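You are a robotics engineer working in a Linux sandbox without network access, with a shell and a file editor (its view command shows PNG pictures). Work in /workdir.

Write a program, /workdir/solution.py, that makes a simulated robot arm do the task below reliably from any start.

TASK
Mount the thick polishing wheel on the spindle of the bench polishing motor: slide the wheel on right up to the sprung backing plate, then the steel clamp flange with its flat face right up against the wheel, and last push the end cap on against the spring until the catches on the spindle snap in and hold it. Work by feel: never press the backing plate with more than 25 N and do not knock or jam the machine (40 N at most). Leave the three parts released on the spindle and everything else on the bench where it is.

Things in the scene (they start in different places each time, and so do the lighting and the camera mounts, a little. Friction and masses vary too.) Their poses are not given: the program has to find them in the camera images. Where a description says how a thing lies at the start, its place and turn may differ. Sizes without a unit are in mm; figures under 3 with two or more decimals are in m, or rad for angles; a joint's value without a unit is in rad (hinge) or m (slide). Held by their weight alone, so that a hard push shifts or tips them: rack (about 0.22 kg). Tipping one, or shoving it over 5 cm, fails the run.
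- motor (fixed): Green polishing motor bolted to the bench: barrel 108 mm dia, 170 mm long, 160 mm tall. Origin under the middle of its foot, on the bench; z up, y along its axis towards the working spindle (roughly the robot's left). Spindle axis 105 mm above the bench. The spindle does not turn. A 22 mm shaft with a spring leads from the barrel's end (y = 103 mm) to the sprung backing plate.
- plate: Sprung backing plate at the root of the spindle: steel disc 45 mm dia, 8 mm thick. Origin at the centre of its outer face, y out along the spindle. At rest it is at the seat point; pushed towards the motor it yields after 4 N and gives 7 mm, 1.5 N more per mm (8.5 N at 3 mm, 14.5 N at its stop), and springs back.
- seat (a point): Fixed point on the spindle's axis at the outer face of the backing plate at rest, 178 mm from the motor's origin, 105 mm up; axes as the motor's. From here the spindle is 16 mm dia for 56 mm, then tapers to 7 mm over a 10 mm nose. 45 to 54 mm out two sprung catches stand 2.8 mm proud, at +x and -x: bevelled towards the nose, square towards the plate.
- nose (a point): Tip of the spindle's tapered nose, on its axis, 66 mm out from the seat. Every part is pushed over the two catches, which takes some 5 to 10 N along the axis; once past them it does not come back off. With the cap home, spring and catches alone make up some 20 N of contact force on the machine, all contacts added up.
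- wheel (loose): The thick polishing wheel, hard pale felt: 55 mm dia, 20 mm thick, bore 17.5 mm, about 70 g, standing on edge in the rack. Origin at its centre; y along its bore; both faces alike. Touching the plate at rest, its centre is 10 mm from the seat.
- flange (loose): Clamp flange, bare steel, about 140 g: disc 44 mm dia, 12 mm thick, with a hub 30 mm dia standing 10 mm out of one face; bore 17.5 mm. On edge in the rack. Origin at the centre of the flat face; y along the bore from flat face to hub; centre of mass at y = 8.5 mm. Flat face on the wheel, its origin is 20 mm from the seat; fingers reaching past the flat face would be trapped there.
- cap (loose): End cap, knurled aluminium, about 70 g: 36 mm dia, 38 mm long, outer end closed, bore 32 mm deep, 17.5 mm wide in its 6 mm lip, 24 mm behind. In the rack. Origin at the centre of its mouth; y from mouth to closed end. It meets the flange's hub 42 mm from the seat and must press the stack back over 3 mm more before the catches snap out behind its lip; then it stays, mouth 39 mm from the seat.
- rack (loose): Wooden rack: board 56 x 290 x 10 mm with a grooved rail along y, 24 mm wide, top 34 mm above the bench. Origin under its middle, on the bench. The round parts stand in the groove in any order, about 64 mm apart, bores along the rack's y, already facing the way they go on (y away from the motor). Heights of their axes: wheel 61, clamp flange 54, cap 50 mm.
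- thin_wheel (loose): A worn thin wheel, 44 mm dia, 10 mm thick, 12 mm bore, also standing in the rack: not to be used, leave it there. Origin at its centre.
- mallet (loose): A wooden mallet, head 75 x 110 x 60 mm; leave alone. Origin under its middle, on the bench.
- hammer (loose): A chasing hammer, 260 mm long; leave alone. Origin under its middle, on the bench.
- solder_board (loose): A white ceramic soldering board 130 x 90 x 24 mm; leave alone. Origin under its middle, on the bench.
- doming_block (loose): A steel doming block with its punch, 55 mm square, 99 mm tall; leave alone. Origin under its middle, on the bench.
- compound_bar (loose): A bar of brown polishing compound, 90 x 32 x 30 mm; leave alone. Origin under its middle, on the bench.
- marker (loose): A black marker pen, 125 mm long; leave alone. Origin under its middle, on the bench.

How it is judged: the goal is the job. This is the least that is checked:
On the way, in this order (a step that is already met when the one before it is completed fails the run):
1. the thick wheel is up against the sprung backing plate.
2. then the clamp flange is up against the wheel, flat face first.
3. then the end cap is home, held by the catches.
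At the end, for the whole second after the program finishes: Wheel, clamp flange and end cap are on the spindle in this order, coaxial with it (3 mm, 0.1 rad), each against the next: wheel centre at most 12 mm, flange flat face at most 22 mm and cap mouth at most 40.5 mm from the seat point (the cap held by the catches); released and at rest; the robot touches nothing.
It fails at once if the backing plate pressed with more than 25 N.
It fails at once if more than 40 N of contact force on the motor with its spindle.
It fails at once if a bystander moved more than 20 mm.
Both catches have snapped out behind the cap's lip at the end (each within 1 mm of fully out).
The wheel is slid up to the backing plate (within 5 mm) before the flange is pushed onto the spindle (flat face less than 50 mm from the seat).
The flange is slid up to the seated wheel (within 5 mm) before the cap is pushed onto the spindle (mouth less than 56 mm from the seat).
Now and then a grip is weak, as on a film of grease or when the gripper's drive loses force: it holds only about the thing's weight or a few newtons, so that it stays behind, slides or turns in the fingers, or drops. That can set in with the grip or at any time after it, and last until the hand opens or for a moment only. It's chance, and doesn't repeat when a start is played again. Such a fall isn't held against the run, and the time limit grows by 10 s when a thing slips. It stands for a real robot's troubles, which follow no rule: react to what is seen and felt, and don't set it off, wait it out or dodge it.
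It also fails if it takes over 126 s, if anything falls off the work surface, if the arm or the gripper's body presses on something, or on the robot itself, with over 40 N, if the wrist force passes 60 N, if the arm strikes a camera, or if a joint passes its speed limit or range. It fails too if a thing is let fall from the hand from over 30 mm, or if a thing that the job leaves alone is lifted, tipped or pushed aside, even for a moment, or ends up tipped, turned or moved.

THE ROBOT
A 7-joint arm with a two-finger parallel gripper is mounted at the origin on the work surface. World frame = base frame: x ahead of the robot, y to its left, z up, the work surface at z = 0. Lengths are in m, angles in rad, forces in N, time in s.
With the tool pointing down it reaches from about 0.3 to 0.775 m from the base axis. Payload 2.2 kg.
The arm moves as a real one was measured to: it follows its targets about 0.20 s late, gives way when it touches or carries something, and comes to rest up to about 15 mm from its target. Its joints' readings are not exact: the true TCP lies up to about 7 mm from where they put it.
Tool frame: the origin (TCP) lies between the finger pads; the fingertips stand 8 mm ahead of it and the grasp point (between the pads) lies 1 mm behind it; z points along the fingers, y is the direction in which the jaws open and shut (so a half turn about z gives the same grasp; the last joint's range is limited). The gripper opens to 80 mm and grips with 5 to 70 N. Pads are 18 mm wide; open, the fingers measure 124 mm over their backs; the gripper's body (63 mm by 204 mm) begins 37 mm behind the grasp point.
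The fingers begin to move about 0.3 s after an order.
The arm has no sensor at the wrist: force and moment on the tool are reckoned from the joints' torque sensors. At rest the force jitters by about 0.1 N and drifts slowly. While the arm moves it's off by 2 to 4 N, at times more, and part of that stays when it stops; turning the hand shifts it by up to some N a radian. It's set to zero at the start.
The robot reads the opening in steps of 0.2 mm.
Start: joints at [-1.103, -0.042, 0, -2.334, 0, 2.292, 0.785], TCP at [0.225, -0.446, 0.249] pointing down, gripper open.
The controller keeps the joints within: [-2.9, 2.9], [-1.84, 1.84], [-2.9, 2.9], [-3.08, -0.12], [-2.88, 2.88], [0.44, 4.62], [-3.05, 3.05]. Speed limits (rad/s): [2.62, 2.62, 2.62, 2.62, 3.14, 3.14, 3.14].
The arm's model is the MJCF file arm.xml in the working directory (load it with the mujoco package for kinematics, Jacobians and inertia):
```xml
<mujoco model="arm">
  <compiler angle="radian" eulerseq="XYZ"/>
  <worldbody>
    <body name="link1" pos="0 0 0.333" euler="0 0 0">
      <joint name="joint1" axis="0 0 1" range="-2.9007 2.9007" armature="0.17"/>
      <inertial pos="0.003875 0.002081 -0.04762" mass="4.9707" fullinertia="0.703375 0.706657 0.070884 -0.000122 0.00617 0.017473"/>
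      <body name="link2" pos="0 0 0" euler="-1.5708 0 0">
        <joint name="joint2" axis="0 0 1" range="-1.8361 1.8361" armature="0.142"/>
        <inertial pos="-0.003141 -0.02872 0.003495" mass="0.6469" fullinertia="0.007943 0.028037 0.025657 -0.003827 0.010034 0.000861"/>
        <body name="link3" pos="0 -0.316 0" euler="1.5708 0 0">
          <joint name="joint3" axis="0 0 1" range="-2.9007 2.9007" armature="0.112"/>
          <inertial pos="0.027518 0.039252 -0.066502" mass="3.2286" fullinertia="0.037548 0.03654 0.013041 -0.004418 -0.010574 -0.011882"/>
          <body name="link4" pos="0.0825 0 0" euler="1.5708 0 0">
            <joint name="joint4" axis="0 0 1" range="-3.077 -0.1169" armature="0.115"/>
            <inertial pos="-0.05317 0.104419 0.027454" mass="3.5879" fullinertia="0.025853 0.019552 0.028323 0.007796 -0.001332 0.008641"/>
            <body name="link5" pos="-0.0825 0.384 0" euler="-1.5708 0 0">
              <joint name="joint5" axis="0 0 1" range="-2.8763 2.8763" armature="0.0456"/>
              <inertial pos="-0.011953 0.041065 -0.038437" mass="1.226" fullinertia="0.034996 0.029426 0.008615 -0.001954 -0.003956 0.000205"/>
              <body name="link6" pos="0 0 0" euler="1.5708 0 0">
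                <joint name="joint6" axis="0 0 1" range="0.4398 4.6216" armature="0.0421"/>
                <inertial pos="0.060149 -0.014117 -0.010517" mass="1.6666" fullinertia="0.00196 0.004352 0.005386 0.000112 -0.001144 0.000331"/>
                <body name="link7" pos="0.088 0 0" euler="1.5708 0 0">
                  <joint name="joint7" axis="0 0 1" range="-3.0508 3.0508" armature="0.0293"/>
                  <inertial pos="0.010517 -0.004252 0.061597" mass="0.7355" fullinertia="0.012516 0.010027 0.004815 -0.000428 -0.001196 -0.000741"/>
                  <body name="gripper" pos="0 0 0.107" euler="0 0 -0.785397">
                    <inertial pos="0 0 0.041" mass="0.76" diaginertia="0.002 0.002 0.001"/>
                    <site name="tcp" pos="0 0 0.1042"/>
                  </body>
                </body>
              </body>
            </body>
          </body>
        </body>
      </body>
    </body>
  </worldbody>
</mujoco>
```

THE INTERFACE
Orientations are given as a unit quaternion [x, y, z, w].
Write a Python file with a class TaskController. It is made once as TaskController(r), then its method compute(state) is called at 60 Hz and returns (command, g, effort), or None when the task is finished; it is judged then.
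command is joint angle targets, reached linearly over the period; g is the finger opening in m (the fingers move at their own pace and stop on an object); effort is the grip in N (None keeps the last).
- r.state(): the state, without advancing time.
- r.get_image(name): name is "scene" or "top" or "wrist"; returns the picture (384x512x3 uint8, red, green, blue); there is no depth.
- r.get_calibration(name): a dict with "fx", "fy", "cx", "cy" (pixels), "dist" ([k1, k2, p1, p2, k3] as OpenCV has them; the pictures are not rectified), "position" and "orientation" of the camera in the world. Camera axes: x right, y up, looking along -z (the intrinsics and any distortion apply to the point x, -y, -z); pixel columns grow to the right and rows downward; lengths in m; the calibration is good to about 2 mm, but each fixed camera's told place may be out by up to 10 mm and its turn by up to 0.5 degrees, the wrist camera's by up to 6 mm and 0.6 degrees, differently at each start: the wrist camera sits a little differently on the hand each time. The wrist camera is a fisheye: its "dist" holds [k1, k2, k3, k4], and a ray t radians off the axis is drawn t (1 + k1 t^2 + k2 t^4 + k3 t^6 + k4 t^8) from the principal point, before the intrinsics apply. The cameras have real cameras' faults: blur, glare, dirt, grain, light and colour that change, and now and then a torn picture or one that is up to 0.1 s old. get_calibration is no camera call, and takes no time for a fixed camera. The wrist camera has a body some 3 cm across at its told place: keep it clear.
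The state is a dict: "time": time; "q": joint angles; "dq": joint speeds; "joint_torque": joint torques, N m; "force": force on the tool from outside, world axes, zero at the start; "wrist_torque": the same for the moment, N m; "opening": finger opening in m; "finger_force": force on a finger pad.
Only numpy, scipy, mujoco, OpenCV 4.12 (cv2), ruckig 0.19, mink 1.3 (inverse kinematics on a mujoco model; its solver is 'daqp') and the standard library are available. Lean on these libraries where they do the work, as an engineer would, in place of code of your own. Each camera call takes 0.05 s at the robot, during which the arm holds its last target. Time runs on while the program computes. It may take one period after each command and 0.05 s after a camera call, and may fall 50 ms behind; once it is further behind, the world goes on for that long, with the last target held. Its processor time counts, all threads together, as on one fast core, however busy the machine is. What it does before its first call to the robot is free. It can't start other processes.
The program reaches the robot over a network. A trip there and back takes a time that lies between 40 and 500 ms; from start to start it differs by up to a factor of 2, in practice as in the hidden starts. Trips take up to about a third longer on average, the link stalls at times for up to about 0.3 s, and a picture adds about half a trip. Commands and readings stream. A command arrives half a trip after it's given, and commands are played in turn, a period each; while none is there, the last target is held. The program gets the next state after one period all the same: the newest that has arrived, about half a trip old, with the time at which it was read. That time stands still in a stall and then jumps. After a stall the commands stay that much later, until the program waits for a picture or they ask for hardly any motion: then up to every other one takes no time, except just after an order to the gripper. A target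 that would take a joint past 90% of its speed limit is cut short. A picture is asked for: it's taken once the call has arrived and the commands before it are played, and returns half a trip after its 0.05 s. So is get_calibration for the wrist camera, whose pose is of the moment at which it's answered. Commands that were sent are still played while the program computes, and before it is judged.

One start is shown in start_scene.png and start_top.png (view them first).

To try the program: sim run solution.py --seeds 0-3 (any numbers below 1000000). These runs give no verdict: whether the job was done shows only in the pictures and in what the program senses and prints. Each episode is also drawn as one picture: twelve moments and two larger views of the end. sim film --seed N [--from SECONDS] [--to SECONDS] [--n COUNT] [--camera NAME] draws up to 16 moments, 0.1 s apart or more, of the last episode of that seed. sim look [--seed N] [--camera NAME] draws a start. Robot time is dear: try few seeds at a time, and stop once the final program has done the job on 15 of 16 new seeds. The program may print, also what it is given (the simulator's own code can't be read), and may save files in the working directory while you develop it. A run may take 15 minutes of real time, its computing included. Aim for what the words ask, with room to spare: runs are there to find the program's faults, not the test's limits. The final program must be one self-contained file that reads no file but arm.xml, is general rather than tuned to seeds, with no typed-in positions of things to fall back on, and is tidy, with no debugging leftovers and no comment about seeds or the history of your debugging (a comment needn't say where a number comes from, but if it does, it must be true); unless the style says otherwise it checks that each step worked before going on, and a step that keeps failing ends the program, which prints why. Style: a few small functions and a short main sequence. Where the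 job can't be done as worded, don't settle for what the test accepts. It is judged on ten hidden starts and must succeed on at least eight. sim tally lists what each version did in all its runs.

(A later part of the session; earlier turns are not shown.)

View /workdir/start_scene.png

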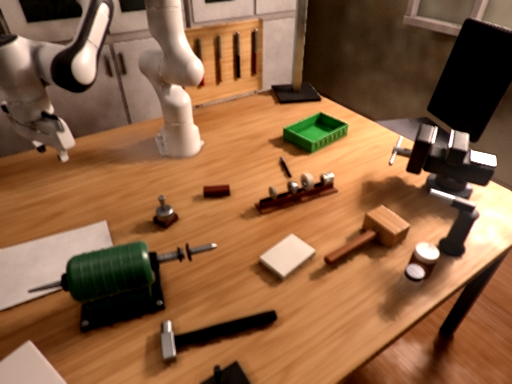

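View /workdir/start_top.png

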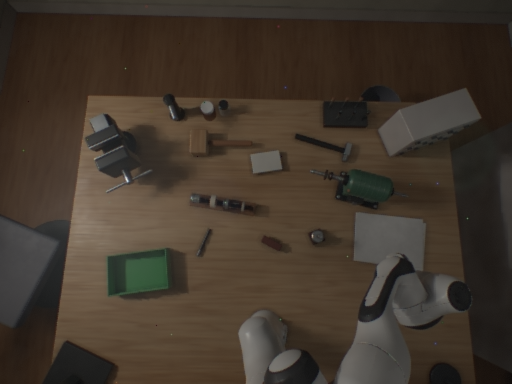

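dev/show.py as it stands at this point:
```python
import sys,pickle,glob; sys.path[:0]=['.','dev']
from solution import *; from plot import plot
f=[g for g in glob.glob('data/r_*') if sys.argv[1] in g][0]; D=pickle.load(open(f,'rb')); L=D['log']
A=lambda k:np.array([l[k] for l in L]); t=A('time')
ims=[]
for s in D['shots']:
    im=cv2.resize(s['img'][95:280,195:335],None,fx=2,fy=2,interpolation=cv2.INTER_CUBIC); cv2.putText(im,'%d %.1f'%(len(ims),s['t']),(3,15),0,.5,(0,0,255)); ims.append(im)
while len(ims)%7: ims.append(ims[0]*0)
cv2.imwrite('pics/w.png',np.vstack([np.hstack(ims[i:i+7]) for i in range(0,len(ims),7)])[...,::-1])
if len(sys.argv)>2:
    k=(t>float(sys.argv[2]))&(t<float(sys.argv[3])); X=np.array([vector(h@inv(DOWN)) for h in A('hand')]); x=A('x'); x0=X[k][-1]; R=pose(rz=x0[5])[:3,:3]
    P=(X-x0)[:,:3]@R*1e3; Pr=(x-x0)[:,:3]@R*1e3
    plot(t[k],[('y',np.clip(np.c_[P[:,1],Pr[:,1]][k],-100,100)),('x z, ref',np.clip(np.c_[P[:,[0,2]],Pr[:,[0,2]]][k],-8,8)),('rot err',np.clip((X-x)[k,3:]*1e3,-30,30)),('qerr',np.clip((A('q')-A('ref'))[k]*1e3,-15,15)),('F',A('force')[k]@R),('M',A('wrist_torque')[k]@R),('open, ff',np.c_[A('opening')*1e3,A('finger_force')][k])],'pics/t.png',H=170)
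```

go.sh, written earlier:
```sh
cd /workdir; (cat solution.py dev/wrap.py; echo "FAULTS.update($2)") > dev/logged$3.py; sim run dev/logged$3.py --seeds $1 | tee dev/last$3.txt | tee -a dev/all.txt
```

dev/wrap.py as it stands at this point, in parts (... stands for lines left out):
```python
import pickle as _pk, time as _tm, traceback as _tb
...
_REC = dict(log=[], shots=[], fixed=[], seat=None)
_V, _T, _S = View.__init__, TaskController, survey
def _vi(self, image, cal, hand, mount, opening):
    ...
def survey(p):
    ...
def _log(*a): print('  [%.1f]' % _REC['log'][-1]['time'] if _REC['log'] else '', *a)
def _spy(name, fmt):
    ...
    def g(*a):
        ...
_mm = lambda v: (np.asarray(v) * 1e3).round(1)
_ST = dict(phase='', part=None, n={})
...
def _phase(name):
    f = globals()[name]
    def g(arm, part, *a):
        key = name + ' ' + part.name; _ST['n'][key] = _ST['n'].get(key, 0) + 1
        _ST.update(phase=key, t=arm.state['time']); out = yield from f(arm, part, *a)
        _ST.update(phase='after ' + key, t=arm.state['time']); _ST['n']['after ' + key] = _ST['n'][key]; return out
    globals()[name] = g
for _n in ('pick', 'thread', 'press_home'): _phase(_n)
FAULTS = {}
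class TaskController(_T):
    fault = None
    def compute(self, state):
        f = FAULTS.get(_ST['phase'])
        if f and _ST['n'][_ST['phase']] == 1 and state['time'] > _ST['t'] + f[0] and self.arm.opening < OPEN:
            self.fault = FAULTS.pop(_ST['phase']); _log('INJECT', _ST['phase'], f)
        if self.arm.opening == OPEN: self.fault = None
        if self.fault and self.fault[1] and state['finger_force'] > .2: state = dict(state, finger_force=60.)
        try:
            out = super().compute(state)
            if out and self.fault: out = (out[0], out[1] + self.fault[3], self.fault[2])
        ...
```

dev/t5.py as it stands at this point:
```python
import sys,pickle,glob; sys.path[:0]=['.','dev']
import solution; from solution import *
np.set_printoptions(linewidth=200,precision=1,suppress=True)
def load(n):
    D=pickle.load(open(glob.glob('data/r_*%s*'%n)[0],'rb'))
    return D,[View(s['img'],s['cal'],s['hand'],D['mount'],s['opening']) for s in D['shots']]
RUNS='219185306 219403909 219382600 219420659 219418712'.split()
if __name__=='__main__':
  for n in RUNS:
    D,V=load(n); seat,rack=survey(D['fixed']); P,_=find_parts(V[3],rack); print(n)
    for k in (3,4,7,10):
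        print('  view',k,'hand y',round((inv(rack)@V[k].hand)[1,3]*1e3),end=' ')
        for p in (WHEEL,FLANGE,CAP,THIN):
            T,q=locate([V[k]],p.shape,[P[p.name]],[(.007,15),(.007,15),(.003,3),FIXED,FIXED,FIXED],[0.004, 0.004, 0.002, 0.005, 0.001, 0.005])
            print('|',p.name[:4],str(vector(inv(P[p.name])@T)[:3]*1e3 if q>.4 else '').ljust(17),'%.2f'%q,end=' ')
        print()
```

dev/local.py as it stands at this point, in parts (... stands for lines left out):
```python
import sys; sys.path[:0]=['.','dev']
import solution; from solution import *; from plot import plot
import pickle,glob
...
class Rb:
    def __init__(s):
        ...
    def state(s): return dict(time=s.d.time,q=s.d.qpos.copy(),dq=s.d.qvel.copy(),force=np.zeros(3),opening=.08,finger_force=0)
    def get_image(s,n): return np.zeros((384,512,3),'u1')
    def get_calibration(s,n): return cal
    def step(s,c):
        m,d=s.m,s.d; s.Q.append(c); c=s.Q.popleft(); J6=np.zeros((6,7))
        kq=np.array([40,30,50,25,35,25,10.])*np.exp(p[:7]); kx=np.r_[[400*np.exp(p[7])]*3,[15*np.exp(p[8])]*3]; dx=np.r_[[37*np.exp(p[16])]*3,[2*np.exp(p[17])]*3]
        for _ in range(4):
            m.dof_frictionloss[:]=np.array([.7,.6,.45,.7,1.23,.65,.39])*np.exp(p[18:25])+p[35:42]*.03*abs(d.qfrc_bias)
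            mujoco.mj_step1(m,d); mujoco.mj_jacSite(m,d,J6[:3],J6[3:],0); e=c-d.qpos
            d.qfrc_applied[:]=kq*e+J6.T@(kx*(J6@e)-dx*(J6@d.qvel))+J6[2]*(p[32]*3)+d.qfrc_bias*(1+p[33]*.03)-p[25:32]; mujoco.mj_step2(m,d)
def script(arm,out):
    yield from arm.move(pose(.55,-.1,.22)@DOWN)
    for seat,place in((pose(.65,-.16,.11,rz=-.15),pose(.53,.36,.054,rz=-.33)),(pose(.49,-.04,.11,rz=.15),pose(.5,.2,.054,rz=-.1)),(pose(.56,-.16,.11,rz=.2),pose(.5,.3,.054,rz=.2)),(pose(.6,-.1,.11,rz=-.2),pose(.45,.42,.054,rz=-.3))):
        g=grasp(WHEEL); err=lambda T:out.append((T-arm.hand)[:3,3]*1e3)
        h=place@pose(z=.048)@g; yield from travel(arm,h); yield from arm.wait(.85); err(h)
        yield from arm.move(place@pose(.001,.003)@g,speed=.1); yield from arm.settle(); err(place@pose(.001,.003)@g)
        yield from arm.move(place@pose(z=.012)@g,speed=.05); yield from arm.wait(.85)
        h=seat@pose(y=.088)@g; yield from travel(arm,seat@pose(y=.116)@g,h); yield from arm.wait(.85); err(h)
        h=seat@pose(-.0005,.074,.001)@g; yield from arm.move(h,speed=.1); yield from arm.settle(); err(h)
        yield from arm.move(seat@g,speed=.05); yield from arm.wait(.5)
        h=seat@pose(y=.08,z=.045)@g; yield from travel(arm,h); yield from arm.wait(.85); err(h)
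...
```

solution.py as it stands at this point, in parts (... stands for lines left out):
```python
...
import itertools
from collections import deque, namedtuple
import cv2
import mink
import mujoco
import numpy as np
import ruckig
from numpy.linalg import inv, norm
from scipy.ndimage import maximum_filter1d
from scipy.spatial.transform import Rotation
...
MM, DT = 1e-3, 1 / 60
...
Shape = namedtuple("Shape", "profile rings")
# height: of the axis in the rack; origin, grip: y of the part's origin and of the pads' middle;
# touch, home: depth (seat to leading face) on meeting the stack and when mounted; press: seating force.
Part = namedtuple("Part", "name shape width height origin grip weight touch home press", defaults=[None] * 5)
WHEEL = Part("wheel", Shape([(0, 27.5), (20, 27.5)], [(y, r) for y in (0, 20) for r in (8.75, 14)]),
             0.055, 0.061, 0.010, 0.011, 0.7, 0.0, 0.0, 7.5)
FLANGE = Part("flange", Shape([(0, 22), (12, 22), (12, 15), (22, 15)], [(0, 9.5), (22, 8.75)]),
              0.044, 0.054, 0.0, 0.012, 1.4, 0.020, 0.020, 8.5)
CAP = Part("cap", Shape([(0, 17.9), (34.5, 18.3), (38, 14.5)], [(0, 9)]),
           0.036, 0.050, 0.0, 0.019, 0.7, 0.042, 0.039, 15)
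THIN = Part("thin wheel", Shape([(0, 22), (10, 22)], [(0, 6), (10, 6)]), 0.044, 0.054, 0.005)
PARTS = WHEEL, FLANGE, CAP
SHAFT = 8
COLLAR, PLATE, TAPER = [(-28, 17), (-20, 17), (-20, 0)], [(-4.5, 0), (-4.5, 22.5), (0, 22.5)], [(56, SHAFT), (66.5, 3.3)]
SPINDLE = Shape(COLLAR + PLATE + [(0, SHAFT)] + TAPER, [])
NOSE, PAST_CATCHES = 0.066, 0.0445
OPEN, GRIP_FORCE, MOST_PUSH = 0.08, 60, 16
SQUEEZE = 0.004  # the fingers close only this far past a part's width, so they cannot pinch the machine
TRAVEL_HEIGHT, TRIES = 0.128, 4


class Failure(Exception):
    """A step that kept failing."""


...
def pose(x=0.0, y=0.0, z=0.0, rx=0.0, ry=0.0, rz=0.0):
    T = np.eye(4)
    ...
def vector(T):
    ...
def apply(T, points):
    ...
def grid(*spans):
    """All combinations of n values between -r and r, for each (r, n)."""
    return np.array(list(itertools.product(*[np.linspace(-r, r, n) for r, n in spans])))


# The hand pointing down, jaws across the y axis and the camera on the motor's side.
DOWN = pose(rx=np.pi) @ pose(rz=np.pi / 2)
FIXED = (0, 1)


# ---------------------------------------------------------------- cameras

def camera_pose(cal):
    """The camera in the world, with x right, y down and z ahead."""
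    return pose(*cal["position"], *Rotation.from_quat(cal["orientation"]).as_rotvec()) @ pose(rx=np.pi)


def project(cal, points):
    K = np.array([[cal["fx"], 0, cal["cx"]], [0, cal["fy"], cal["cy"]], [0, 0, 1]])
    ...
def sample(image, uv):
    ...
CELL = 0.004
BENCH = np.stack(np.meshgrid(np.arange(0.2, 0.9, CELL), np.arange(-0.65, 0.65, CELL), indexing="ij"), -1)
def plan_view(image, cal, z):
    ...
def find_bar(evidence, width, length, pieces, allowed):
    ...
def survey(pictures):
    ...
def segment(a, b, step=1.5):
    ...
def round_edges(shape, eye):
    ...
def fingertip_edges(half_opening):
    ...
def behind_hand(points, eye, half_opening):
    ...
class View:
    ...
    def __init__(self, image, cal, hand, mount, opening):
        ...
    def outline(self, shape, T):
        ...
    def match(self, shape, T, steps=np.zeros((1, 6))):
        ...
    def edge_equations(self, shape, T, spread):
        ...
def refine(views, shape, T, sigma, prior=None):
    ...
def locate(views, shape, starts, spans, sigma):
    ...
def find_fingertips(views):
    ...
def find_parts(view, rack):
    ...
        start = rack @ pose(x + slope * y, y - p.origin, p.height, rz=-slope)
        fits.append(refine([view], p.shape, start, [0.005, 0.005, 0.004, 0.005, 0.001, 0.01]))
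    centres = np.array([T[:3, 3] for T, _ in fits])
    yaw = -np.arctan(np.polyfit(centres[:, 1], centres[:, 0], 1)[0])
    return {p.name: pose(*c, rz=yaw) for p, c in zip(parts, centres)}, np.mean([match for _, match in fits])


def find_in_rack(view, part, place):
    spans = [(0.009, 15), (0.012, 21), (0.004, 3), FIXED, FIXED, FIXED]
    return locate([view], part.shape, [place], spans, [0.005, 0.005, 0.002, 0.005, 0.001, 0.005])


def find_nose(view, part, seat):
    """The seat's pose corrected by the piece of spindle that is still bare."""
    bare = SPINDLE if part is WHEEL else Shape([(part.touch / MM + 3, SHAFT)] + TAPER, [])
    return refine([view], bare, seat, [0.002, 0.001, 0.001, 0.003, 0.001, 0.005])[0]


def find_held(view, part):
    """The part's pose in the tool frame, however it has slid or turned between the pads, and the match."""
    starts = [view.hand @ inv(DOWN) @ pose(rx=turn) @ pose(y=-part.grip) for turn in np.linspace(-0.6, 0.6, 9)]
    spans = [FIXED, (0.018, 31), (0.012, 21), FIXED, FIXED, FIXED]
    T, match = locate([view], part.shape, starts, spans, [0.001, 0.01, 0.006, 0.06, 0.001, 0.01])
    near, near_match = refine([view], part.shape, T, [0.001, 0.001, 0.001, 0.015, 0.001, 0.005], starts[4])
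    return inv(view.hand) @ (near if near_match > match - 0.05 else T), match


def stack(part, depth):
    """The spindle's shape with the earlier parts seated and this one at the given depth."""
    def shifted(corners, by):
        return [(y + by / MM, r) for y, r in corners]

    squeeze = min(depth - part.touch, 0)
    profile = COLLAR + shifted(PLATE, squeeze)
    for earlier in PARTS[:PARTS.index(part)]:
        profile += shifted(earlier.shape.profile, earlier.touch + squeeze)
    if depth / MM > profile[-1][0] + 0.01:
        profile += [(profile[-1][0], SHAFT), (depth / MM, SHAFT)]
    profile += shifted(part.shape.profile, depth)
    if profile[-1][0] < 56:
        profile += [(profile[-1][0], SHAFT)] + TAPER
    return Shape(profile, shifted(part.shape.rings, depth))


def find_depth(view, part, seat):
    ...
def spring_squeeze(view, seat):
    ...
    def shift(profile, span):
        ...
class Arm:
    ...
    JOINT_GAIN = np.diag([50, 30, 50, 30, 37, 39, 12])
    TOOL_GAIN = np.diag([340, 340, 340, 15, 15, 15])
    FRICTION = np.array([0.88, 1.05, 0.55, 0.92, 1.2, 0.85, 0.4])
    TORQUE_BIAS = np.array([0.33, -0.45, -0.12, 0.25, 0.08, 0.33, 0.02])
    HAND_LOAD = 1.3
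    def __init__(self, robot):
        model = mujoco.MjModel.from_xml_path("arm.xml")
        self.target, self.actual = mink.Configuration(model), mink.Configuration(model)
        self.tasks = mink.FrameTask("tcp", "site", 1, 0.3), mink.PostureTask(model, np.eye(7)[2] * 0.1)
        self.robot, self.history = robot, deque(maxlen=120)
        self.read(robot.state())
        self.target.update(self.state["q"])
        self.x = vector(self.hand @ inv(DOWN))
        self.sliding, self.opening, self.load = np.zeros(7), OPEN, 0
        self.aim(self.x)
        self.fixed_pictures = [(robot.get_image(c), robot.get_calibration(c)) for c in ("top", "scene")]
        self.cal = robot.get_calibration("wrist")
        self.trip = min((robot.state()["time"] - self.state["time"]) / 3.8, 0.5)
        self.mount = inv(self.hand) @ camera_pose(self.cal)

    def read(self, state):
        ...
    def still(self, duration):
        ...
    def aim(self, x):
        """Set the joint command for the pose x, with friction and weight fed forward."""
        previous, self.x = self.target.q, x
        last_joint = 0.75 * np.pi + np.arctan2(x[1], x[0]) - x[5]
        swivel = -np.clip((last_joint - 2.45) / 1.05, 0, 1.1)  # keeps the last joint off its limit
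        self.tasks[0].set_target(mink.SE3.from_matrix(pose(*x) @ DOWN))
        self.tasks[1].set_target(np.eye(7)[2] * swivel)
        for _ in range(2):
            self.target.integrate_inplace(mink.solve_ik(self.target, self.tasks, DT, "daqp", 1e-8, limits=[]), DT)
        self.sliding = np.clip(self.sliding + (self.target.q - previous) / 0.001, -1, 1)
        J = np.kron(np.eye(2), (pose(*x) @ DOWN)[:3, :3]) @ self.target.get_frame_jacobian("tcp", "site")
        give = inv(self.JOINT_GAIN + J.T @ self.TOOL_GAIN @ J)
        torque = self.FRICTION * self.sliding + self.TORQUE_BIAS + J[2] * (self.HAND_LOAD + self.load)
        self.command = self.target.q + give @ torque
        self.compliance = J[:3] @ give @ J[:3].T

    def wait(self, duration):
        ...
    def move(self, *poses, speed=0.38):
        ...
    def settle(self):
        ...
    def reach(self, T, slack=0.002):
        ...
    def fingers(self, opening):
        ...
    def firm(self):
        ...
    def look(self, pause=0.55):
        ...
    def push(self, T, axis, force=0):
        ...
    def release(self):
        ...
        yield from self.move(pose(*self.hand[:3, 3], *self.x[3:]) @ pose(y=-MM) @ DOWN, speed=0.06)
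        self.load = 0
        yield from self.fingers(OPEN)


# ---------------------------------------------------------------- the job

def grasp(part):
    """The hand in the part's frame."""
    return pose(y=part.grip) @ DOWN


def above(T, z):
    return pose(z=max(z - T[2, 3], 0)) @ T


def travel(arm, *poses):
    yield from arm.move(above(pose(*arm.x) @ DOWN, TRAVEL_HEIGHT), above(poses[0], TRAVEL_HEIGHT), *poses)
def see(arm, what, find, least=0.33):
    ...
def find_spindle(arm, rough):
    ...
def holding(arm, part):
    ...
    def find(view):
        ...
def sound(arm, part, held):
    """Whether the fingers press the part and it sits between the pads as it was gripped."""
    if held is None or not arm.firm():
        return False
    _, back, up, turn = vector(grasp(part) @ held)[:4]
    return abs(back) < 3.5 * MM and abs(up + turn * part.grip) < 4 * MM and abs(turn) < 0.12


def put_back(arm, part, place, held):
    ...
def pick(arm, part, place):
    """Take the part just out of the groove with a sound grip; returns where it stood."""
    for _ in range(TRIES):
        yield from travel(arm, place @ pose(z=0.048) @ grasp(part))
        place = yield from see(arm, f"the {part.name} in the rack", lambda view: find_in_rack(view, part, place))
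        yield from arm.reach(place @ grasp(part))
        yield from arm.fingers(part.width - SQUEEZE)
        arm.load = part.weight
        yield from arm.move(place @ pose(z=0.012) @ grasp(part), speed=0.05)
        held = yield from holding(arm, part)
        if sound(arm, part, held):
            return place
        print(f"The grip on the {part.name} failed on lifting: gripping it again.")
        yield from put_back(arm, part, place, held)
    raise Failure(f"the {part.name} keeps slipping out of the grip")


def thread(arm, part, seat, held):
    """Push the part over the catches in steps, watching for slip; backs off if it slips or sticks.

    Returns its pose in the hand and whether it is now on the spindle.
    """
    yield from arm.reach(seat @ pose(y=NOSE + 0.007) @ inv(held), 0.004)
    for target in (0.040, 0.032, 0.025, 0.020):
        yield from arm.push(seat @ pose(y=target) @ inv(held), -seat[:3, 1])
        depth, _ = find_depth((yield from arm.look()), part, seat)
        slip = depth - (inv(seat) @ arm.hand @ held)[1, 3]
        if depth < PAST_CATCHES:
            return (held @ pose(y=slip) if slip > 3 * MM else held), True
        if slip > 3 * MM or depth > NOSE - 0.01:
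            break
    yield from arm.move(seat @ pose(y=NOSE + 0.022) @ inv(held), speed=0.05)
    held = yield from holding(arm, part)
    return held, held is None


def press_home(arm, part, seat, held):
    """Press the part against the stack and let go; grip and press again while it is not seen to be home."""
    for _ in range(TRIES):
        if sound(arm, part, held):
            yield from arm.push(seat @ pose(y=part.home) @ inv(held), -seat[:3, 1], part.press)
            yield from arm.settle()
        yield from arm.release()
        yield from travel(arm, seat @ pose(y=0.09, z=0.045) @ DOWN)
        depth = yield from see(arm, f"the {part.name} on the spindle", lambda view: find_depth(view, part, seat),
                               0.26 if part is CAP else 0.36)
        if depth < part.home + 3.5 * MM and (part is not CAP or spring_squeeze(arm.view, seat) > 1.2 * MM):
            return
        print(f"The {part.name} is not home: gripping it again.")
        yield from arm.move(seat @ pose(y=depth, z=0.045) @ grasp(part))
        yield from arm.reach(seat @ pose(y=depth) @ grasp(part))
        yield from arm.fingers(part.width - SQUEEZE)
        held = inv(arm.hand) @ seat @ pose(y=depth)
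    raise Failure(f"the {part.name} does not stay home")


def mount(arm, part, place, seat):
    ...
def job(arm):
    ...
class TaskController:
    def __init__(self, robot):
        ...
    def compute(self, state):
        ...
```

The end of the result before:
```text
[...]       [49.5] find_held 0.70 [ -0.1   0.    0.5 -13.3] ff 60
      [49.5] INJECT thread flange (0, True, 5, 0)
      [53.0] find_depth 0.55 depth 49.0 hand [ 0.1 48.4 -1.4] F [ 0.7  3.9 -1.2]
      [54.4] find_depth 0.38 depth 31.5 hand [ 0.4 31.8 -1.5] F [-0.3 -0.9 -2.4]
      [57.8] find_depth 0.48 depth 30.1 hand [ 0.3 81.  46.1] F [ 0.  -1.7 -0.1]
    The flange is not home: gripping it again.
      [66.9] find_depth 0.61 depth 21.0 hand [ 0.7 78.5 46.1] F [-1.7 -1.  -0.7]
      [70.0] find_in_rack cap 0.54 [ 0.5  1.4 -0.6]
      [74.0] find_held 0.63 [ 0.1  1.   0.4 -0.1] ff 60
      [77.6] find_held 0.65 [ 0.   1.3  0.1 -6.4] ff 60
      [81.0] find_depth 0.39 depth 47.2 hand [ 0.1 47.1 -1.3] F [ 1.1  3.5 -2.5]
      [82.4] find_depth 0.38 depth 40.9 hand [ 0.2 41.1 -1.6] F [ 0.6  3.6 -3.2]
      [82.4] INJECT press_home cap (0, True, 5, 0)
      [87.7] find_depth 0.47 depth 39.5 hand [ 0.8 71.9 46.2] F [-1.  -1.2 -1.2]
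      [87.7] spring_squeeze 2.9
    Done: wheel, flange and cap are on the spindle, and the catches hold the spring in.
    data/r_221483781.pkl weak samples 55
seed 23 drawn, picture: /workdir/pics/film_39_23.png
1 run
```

```bash
cd /workdir; python - <<'E'
s=open('solution.py').read()
s=s.replace("abs(back) < 3.5 * MM and abs(up + turn * part.grip) < 4 * MM","abs(back) < 4.5 * MM and abs(up + turn * part.grip - MM) < 4.5 * MM")
s=s.replace("slip > 3 * MM","slip > SLIP").replace("TRAVEL_HEIGHT, TRIES = 0.128, 4","TRAVEL_HEIGHT, SLIP, TRIES = 0.128, 0.0035, 4").replace("0.044, 0.054, 0.0, 0.012, 1.4","0.044, 0.054, 0.0, 0.0128, 1.4")
open('solution.py','w').write(s)
w=open('dev/wrap.py').read()
w=w.replace("FAULTS = {}\n","""FAULTS = {}
_fn = find_nose
def find_nose(view, part, seat):
    out = _fn(view, part, seat); _log('nose', _mm(vector(inv(seat) @ out)[:3]))
    return out @ pose(*FAULTS.pop('miss ' + part.name, [0]))
""")
open('dev/wrap.py','w').write(w)
E
bash dev/go.sh 24 "{'miss wheel':[.011,0,0],'miss cap':[0.,0,.011],'thread cap':(0,True,5,0)}" A > /dev/null &
bash dev/go.sh 25 "{'miss wheel':[.010,0,0],'thread wheel':(0,True,5,0),'miss flange':[.010,0,0],'thread flange':(0,True,5,0)}" B >/dev/null; wait; cat dev/lastA.txt dev/lastB.txt
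```

```text
seed 24: ran (101.45 s, 5.72 s of it while the program computed)
  peaks (forces smoothed over 0.04 s; joint_speed as a share of its limit): {'wrist_N': 11.75, 'joint_speed': 0.58}
  printed:
      [11.2] find_parts 0.48 rack offset [ 12.2 -14.4  54.6   0.    0.   -9.7]
      [14.4] find_in_rack wheel 0.59 [0.1 4.1 0.4]
      [18.5] find_held 0.56 [ 0.1  0.9  1.4 -5.7] ff 60
      [22.2] find_held 0.66 [-0.1  1.   1.4 -2. ] ff 60
      [22.2] nose [-0.2  0.7 -0.3]
      [25.7] find_depth 0.52 depth 65.4 hand [ 0.3 64.9 -0.3] F [-2.2 13.8  0.8]
      [28.2] find_held 0.66 [-0.2  1.   1.4 -2.1] ff 60
    The wheel slipped or stuck: back to the rack.
      [31.5] find_held 0.58 [ 0.1  1.   1.3 -5.1] ff 60
      [36.2] find_in_rack wheel 0.60 [ 0.8 -1.1 -0. ]
      [40.3] find_held 0.56 [-0.   1.   1.5 -6.6] ff 60
      [44.0] find_held 0.65 [-0.2  1.1  1.6 -1.2] ff 60
      [44.0] nose [-0.2  0.6 -0.3]
      [47.4] find_depth 0.42 depth 47.9 hand [-0.2 46.9 -3.1] F [-0.5  5.4 -2. ]
      [49.1] find_depth 0.43 depth 31.8 hand [-0.2 32.1 -3.4] F [-0.4  4.4 -1.2]
      [55.6] find_depth 0.41 depth 1.7 hand [ 3.  85.1 46.7] F [-0.4  1.9 -2.6]
      [59.0] find_in_rack flange 0.48 [-0.2  1.   0.6]
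      [63.2] find_held 0.59 [  0.3   0.9   0.6 -12.2] ff 60
      [67.1] find_held 0.66 [  0.2   0.9   0.7 -12.9] ff 60
      [67.1] nose [-0.1  0.5  0.1]
      [70.5] find_depth 0.49 depth 48.3 hand [-0.3 47.1 -2. ] F [-2.4  5.8 -1.9]
      [72.1] find_depth 0.39 depth 33.6 hand [-0.3 32.6 -2.1] F [-1.4  4.4 -2.9]
      [77.8] find_depth 0.58 depth 20.3 hand [ 2.9 82.8 46.7] F [-0.2  0.9 -0.6]
      [81.5] find_in_rack cap 0.44 [-0.6  0.8  0.5]
      [85.7] find_held 0.53 [ 0.   1.3  0.9 -7.3] ff 60
      [89.7] find_held 0.60 [-0.1  1.1  1.4 -5.1] ff 60
      [89.7] nose [-0.2  0.6  0.2]
      [89.8] INJECT thread cap (0, True, 5, 0)
      [93.9] find_depth 0.21 depth 39.5 hand [ 1.3 43.5  4.7] F [-1.   5.2  0.8]
      [97.4] find_depth 0.10 depth 39.5 hand [ 1.6 74.5 47.4] F [-0.8  0.9 -0.8]
      [98.3] find_depth 0.11 depth 39.5 hand [ 1.6 74.5 47.4] F [-1.1 -0.3 -0.2]
      [99.1] find_depth 0.10 depth 39.5 hand [ 1.6 74.5 47.4] F [-1.3 -0.4 -0.3]
    Stopped: the wrist camera does not show the cap on the spindle
    data/r_221897659.pkl weak samples 28
seed 24 drawn, picture: /workdir/pics/film_41_24.png
1 run
seed 25: ran (53.21 s, 2.76 s of it while the program computed)
  peaks (forces smoothed over 0.04 s; joint_speed as a share of its limit): {'wrist_N': 10.67, 'joint_speed': 0.53}
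  printed:
      [11.1] find_parts 0.60 rack offset [10.8 -4.  53.1  0.   0.  59. ]
      [14.2] find_in_rack wheel 0.65 [0.2 2.7 0.6]
      [18.4] find_held 0.62 [ 0.2  1.3  2.4 -3.9] ff 60
      [22.0] find_held 0.68 [0.1 1.6 2.1 1.4] ff 60
      [22.0] nose [-0.8  0.5 -0.7]
      [22.0] INJECT thread wheel (0, True, 5, 0)
      [25.4] find_depth 0.41 depth 64.7 hand [ 2.2 53.7 -0.8] F [-0.3  8.4  1.6]
      [28.0] find_held 0.45 [  0.4   1.8  -0.8 633.1] ff 60
    The wheel slipped or stuck: back to the rack.
      [31.3] find_held 0.45 [ 0.5  8.2  2.8 68. ] ff 60
      [36.0] find_in_rack wheel 0.40 [-1.  -2.7 -1.5]
      [40.1] find_held 0.43 [ -0.6   2.9   3.8 -11.6] ff 60
      [43.8] find_held 0.51 [ -0.5  -5.5   3.8 590.6] ff 60
    The wheel slipped or stuck: back to the rack.
      [47.1] find_held 0.43 [ -0.1  -6.    4.3 596.5] ff 60
    Stopped: the arm does not reach its target
    data/r_221749803.pkl weak samples 22
seed 25 drawn, picture: /workdir/pics/film_42_25.png
1 run
```

```bash
cd /workdir; python dev/show.py 221749803; cp pics/w.png pics/w1.png; python dev/show.py 221897659 89 97; python - <<'E'
import cv2
a=cv2.imread('/workdir/pics/w.png'); cv2.imwrite('/workdir/pics/w.png',a[740:])
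E
```

View /workdir/pics/w1.png

View /workdir/pics/w.png

View /workdir/pics/film_41_24.png

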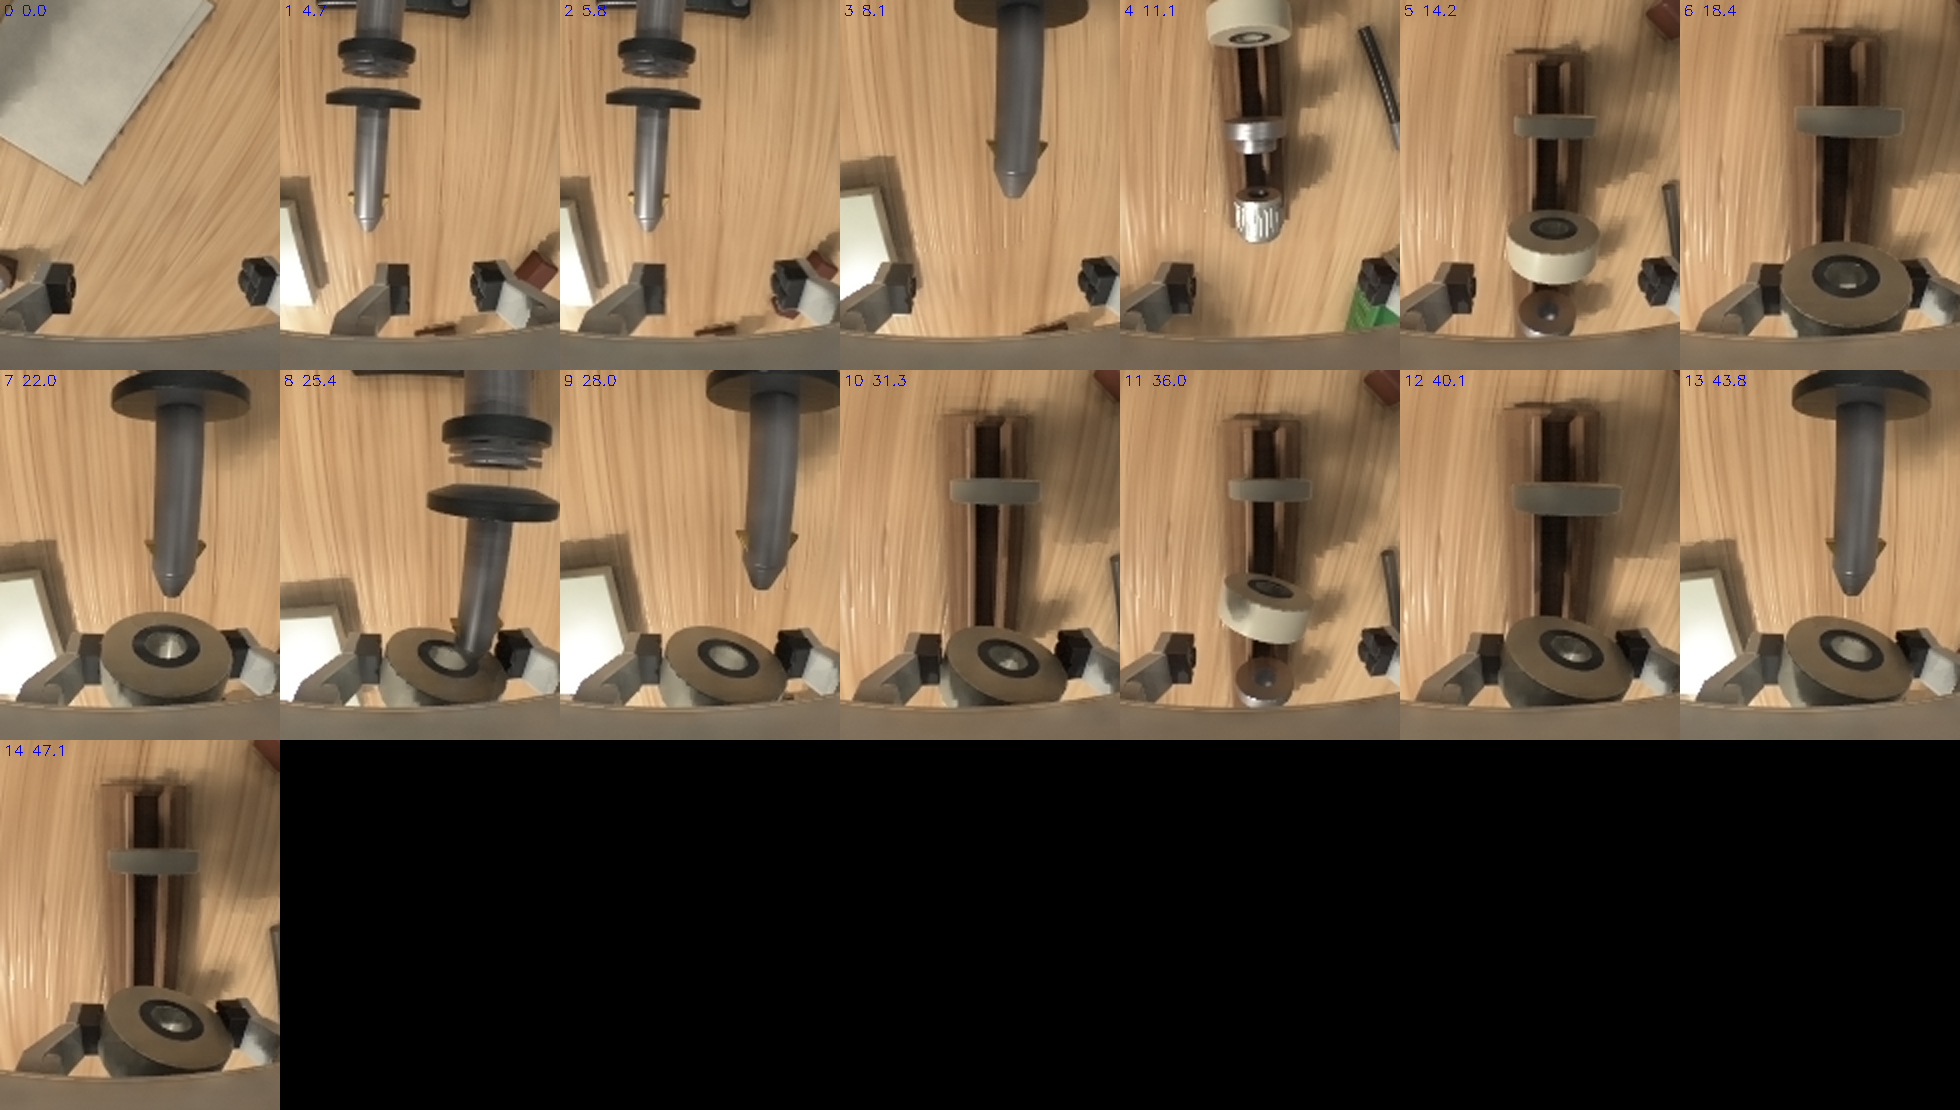

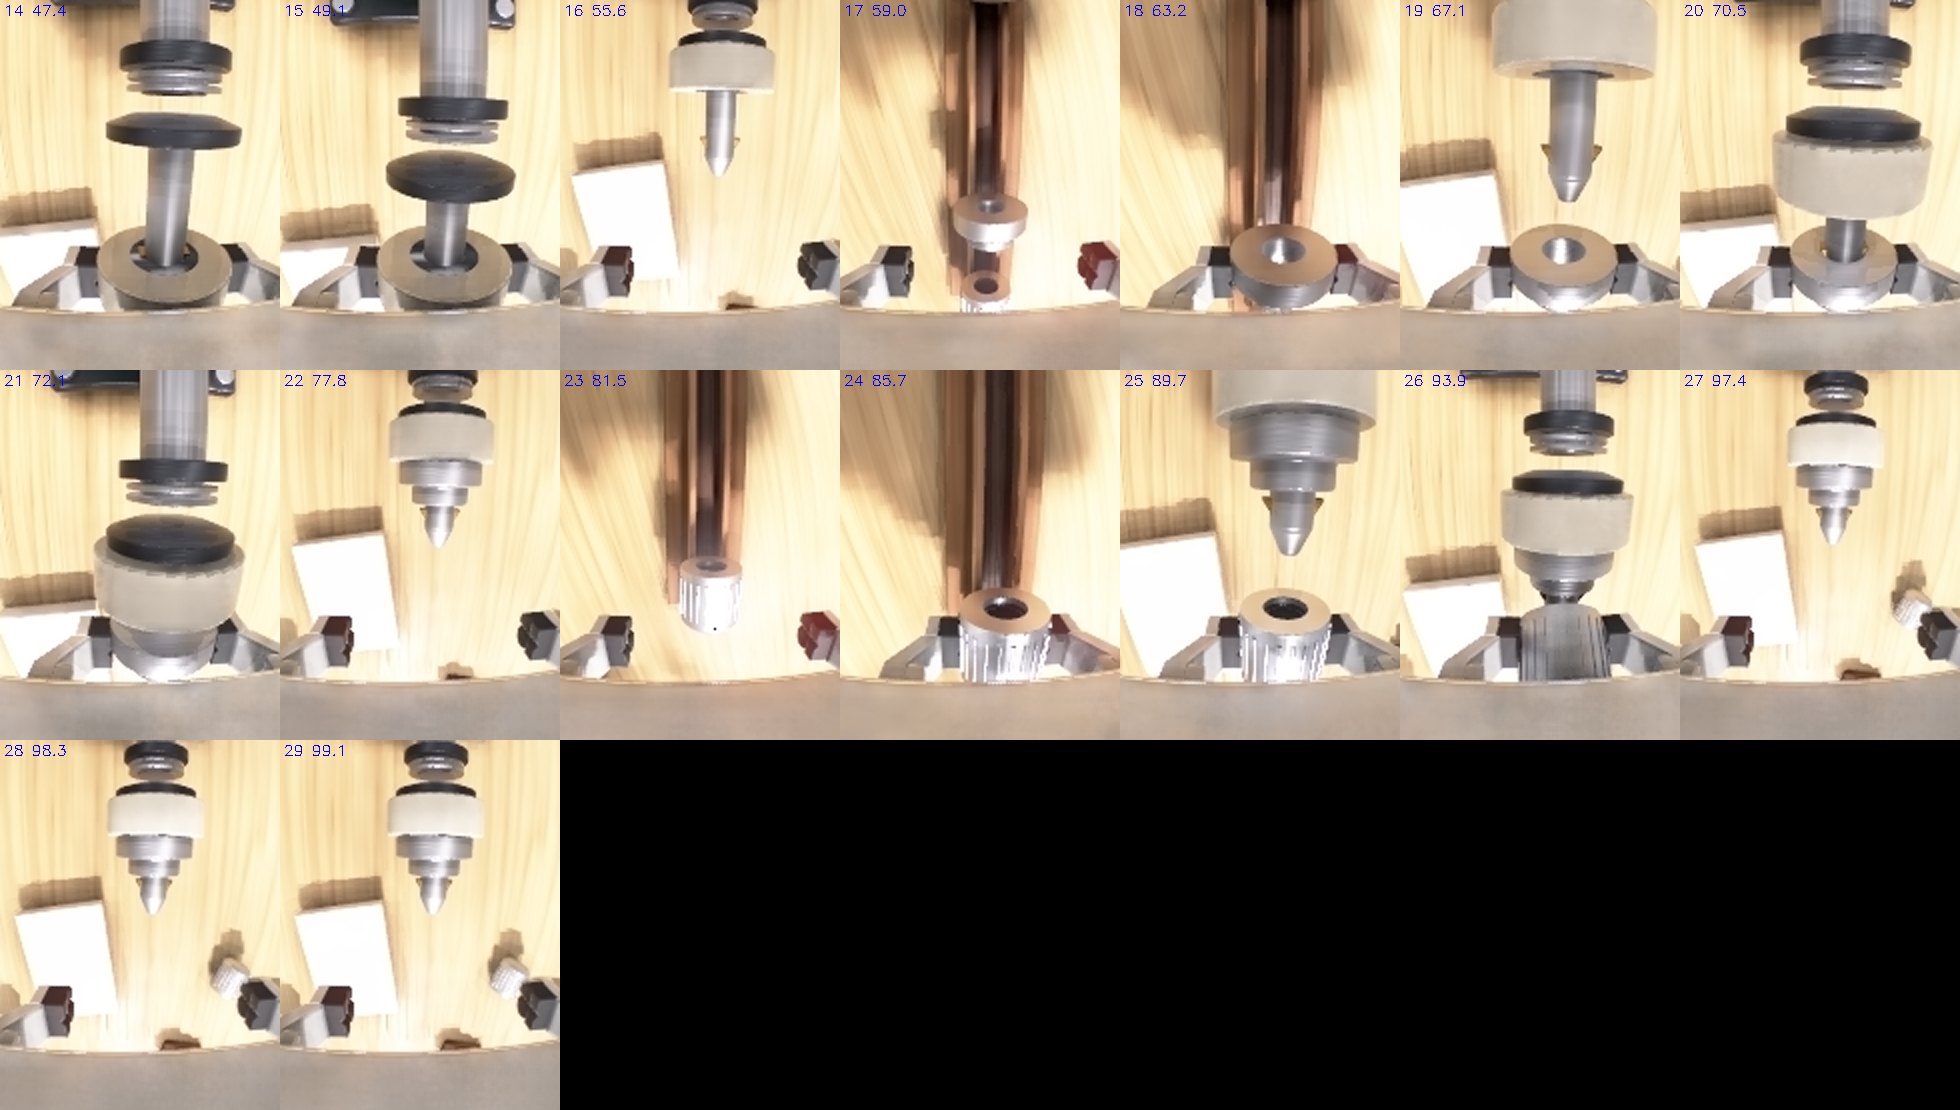

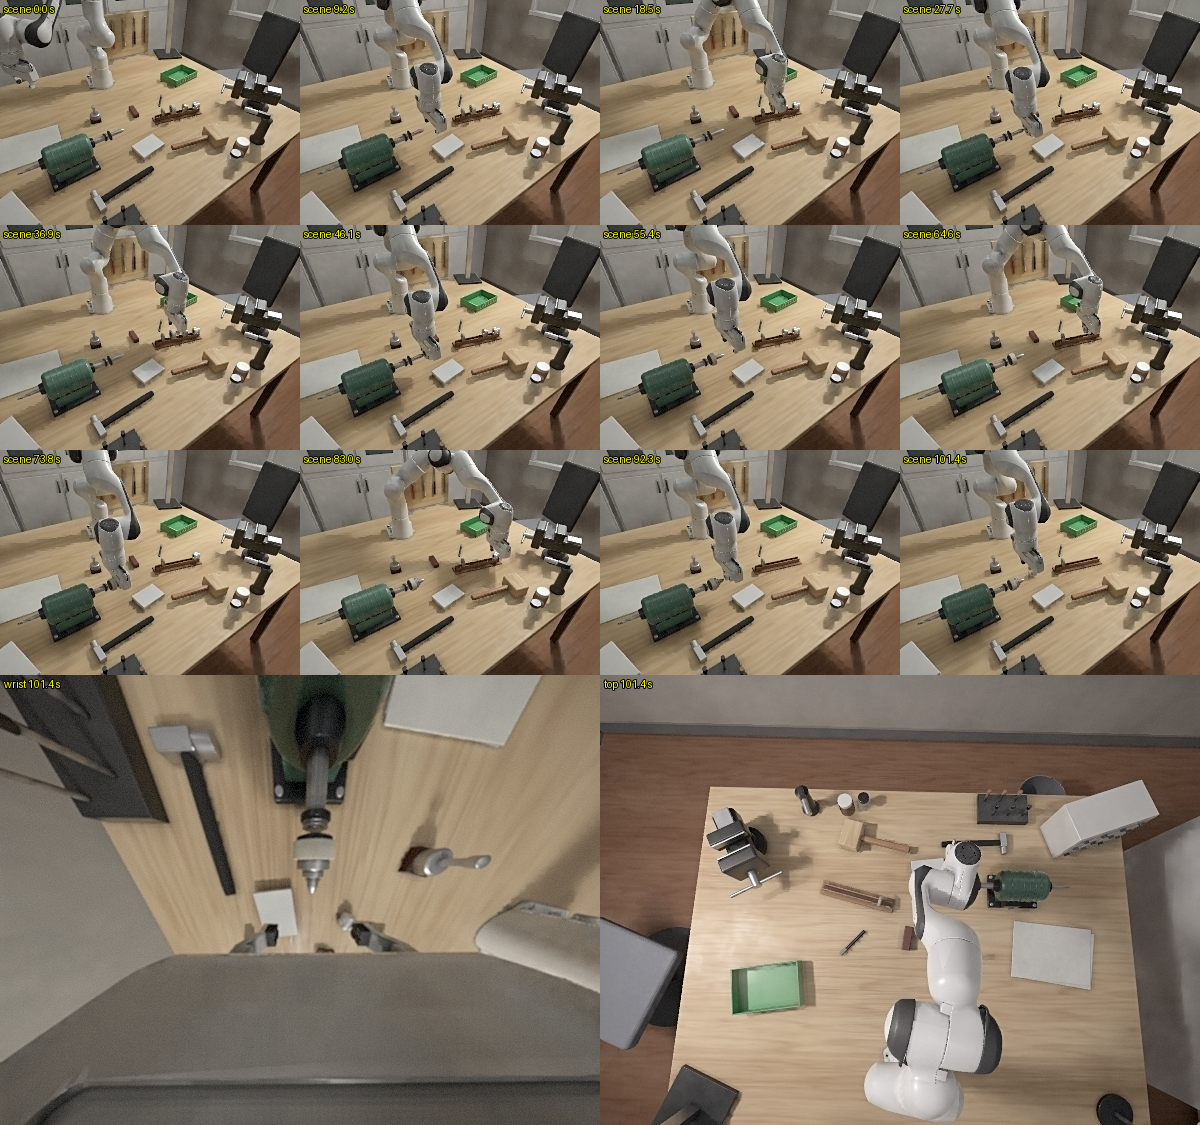

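```bash
cd /workdir; python - <<'E'
s=open('solution.py').read()
a=s.index("def find_in_rack"); b=s.index("def find_nose")
s=s[:a]+'''def find_in_rack(view, part, place):
    """The part's pose near its place in the groove, where it may stand skew after a slip, and the match."""
    centre = pose(y=part.grip)
    starts = [place @ centre @ pose(rz=skew) @ inv(centre) for skew in np.linspace(-0.36, 0.36, 7)]
    spans = [(0.009, 15), (0.012, 21), (0.004, 3), FIXED, FIXED, FIXED]
    straight = locate([view], part.shape, [place], spans, [0.005, 0.005, 0.002, 0.005, 0.001, 0.005])
    skew = locate([view], part.shape, starts, spans, [0.005, 0.005, 0.002, 0.005, 0.001, 0.06])
    return straight if straight[1] > skew[1] - 0.07 else skew


'''+s[b:]
a=s.index("    starts = [view.hand @ inv(DOWN)"); b=s.index("def stack(")
s=s[:a]+'''    starts = [view.hand @ inv(DOWN) @ pose(rx=turn, rz=skew) @ pose(y=-part.grip)
              for turn, skew in grid((0.6, 9), (0.25, 3))]
    spans = [FIXED, (0.018, 31), (0.012, 21), FIXED, FIXED, FIXED]
    T, match = locate([view], part.shape, starts, spans, [0.001, 0.01, 0.006, 0.06, 0.001, 0.06])
    gripped = view.hand @ inv(grasp(part))
    near, near_match = refine([view], part.shape, T, [0.001, 0.001, 0.001, 0.015, 0.001, 0.005], gripped)
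    return inv(view.hand) @ (near if near_match > match - 0.05 else T), match


'''+s[b:]
g=s[s.index("def grasp(part)"):s.index("def above(")]
s=s.replace(g,"").replace("FIXED = (0, 1)\n\n\n","FIXED = (0, 1)\n\n\n"+g)
s=s.replace('''    _, back, up, turn = vector(grasp(part) @ held)[:4]
    return abs(back) < 4.5 * MM and abs(up + turn * part.grip - MM) < 4.5 * MM and abs(turn) < 0.12''','''    _, back, up, turn, _, skew = vector(grasp(part) @ held)
    return max(abs(back), abs(up + turn * part.grip - MM)) < 4.5 * MM and max(abs(turn), abs(skew)) < 0.12''')
a=s.index("        if depth < PAST_CATCHES:"); b=s.index("def press_home")
s=s[:a]+'''        credible = slip > -4.5 * MM
        if credible and depth < PAST_CATCHES:
            return (held @ pose(y=slip) if slip > SLIP else held), True
        if not credible or slip > SLIP or depth > NOSE - 0.01:
            break
    clear = seat @ pose(y=NOSE + 0.022) @ inv(held)
    yield from arm.push(clear, seat[:3, 1])
    held = yield from holding(arm, part)
    return held, held is None or norm((clear - arm.hand)[:3, 3]) > 0.02


'''+s[b:]
s=s.replace('''    """Take the part just out of the groove with a sound grip; returns where it stood."""
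    for _ in range(TRIES):
        yield from travel(arm, place @ pose(z=0.048) @ grasp(part))
        place = yield from see(arm, f"the {part.name} in the rack", lambda view: find_in_rack(view, part, place))
        yield from arm.reach(place @ grasp(part))
        yield from arm.fingers(part.width - SQUEEZE)
        arm.load = part.weight
        yield from arm.move(place @ pose(z=0.012) @ grasp(part), speed=0.05)
''','''    """Take the part just out of the groove with a sound grip; returns its place there."""
    for _ in range(TRIES):
        yield from travel(arm, place @ pose(z=0.048) @ grasp(part))
        seen = yield from see(arm, f"the {part.name} in the rack", lambda view: find_in_rack(view, part, place))
        place = pose(*(seen - place)[:3, 3]) @ place
        yield from arm.reach(seen @ grasp(part))
        yield from arm.fingers(part.width - SQUEEZE)
        arm.load = part.weight
        yield from arm.move(seen @ pose(z=0.012) @ grasp(part), speed=0.05)
''')
s=s.replace("self.command = self.target.q + give @ torque","self.command = np.clip(self.target.q + give @ torque, *self.limits)")
s=s.replace("        self.robot, self.history = robot","        self.limits = model.jnt_range.T + [[0.03], [-0.03]]\n        self.robot, self.history = robot")
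open('solution.py','w').write(s)
E
cat > dev/t13.py <<'E'
exec(open('dev/t5.py').read().split("if __name__")[0]); import time
D,V=load('221749803'); seat,rack=survey(D['fixed']); P,q=find_parts(V[4],rack)
for k in (6,7,9,10,12,13,14):
    t=time.process_time(); h,q=find_held(V[k],WHEEL); print(k,vector(grasp(WHEEL)@h)*1e3,'%.2f cpu %.2f'%(q,time.process_time()-t))
for k in (5,11): T,q=find_in_rack(V[k],WHEEL,P['wheel']); print(k,vector(inv(P['wheel'])@T)*1e3,q)
def one(f):
    D,V=load(f[7:-4]); out=[]
    if len(V)<15: return ''
    seat,rack=survey(D['fixed']); k0=[k for k,v in enumerate(V) if k>2 and v.hand[1,3]>.15][0]; P,q=find_parts(V[k0],rack)
    for v in V[k0+1:]:
        for p in PARTS:
            if abs(v.half_opening*2-p.width*1e3+1.5)<1.2 and (v.hand[2,3]<.08 or (inv(seat)@v.hand)[1,3]>.075):
                h,q=find_held(v,p); x=vector(grasp(p)@h)*1e3; out.append((p.name,'held',x,q,f))
            if v.half_opening>39 and norm((inv(P[p.name]@pose(z=.048)@grasp(p))@v.hand)[:3,3])<.012:
                T,q=find_in_rack(v,p,P[p.name]); out.append((p.name,'rack',vector(inv(P[p.name])@T)*1e3,q,f))
    return out
from multiprocessing import Pool
R=sum([r for r in Pool(4).map(one,[f for f in sorted(glob.glob('data/r_*'))[5:] if '221749803' not in f]) if r],[])
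for p in PARTS:
    for kind in('held','rack'):
        X=np.array([np.r_[r[2],r[3]*100] for r in R if r[:2]==(p.name,kind)]); print(p.name,kind,len(X),X.min(0),X.max(0))
E
OMP_NUM_THREADS=1 python dev/t13.py
cat > dev/t14.py <<'E'
exec(open('dev/local.py').read().split("def script")[0])
r=Rb(); a=Arm(r)
for x,y,z,yaw in ((.4,.45,.05,-.38),(.4,.45,.15,-.38),(.55,.47,.05,-.38),(.42,.2,.05,-.38),(.58,.45,.128,.35),(.38,.3,.15,-.38)):
    for _ in a.move(pose(.6,-.08,.128)@DOWN): pass
    Q=np.array([a.target.q for _ in a.move(pose(x,y,z,rz=yaw)@DOWN)]); print((x,y,z,yaw),np.round(Q[-1],2).tolist(),'q7max %.2f'%Q[:,6].max(),(abs(np.diff(Q,axis=0)).max(0)*60))
E
python dev/t14.py
```

```text
6 [ 0.2  1.3  2.4 -3.8  0.   1.1] 0.62 cpu 0.30
7 [0.1 1.6 2.1 1.4 0.  0.5] 0.68 cpu 0.30
9 [  -1.6    9.7    1.1  105.     3.9 -227.1] 0.68 cpu 0.29
10 [  -1.6    9.2    1.5  101.     4.8 -232.2] 0.63 cpu 0.27
12 [  -2.3    3.2    2.9   48.9   -6.2 -221.5] 0.63 cpu 0.30
13 [  -2.3    3.6    2.6   53.8   -6.7 -232.5] 0.69 cpu 0.28
14 [  -2.3    3.2    2.9   50.    -6.3 -222.5] 0.64 cpu 0.26
5 [ 0.2  2.7  0.6 -1.6 -0.   0.3] 0.6470261722094592
11 [   0.8   -0.4   -0.7    1.3   -0.3 -282.7] 0.512278141222963
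wheel held 35 [-0.3 -0.  -0.9 -6.6 -0.  -0.6 55. ] [ 0.3  1.9  2.4  9.5  0.   0.9 69.5]
wheel rack 16 [-1.2  0.3 -1.2 -2.8 -0.  -1.  56.5] [ 2.1  5.3  3.3  0.8  0.   0.6 71.2]
flange held 28 [ -0.1   0.1   0.6 -18.7  -0.    0.   50.4] [ 0.5  2.1  2.  -5.5  0.   0.9 70.4]
flange rack 14 [-1.3  0.4 -0.8 -2.4 -0.  -0.1 47.7] [ 2.8  5.7  2.6 -1.2  0.   0.6 61.5]
cap held 30 [ -0.5  -0.6  -9.9 -28.3  -0.   -2.6  43.5] [ 0.5  2.   2.2  4.3  0.   1.4 70.3]
cap rack 15 [-1.6 -0.8 -3.5 -1.6 -0.  -0.6 44.1] [ 2.5  3.5  1.9 -0.1  0.   0.6 65.5]
(0.4, 0.45, 0.05, -0.38) [1.83, 1.08, -1.08, -1.91, 1.2, 2.16, 2.9] q7max 2.90 [1.8 1.2 1.  0.6 1.3 0.9 0.9]
(0.4, 0.45, 0.15, -0.38) [1.82, 0.75, -1.08, -1.97, 0.82, 2.19, 3.06] q7max 3.06 [1.8 0.9 1.  0.6 1.  0.6 0.9]
(0.55, 0.47, 0.05, -0.38) [1.35, 1.21, -0.95, -1.36, 1.02, 2.05, 2.99] q7max 2.99 [1.5 1.  0.9 1.  1.  0.7 0.9]
(0.42, 0.2, 0.05, -0.38) [1.26, 0.48, -0.7, -2.44, 0.77, 2.71, 2.63] q7max 2.64 [2.3 0.4 1.3 0.8 1.5 0.5 1.1]
(0.58, 0.45, 0.128, 0.35) [0.81, 0.82, -0.21, -1.38, 0.18, 2.18, 2.57] q7max 2.57 [0.9 0.5 0.3 0.9 0.2 0.4 0.4]
(0.38, 0.3, 0.15, -0.38) [1.6, 0.19, -0.91, -2.45, 0.26, 2.54, 3.22] q7max 3.22 [2.1 0.5 1.2 0.8 0.5 0.2 1.1]
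```

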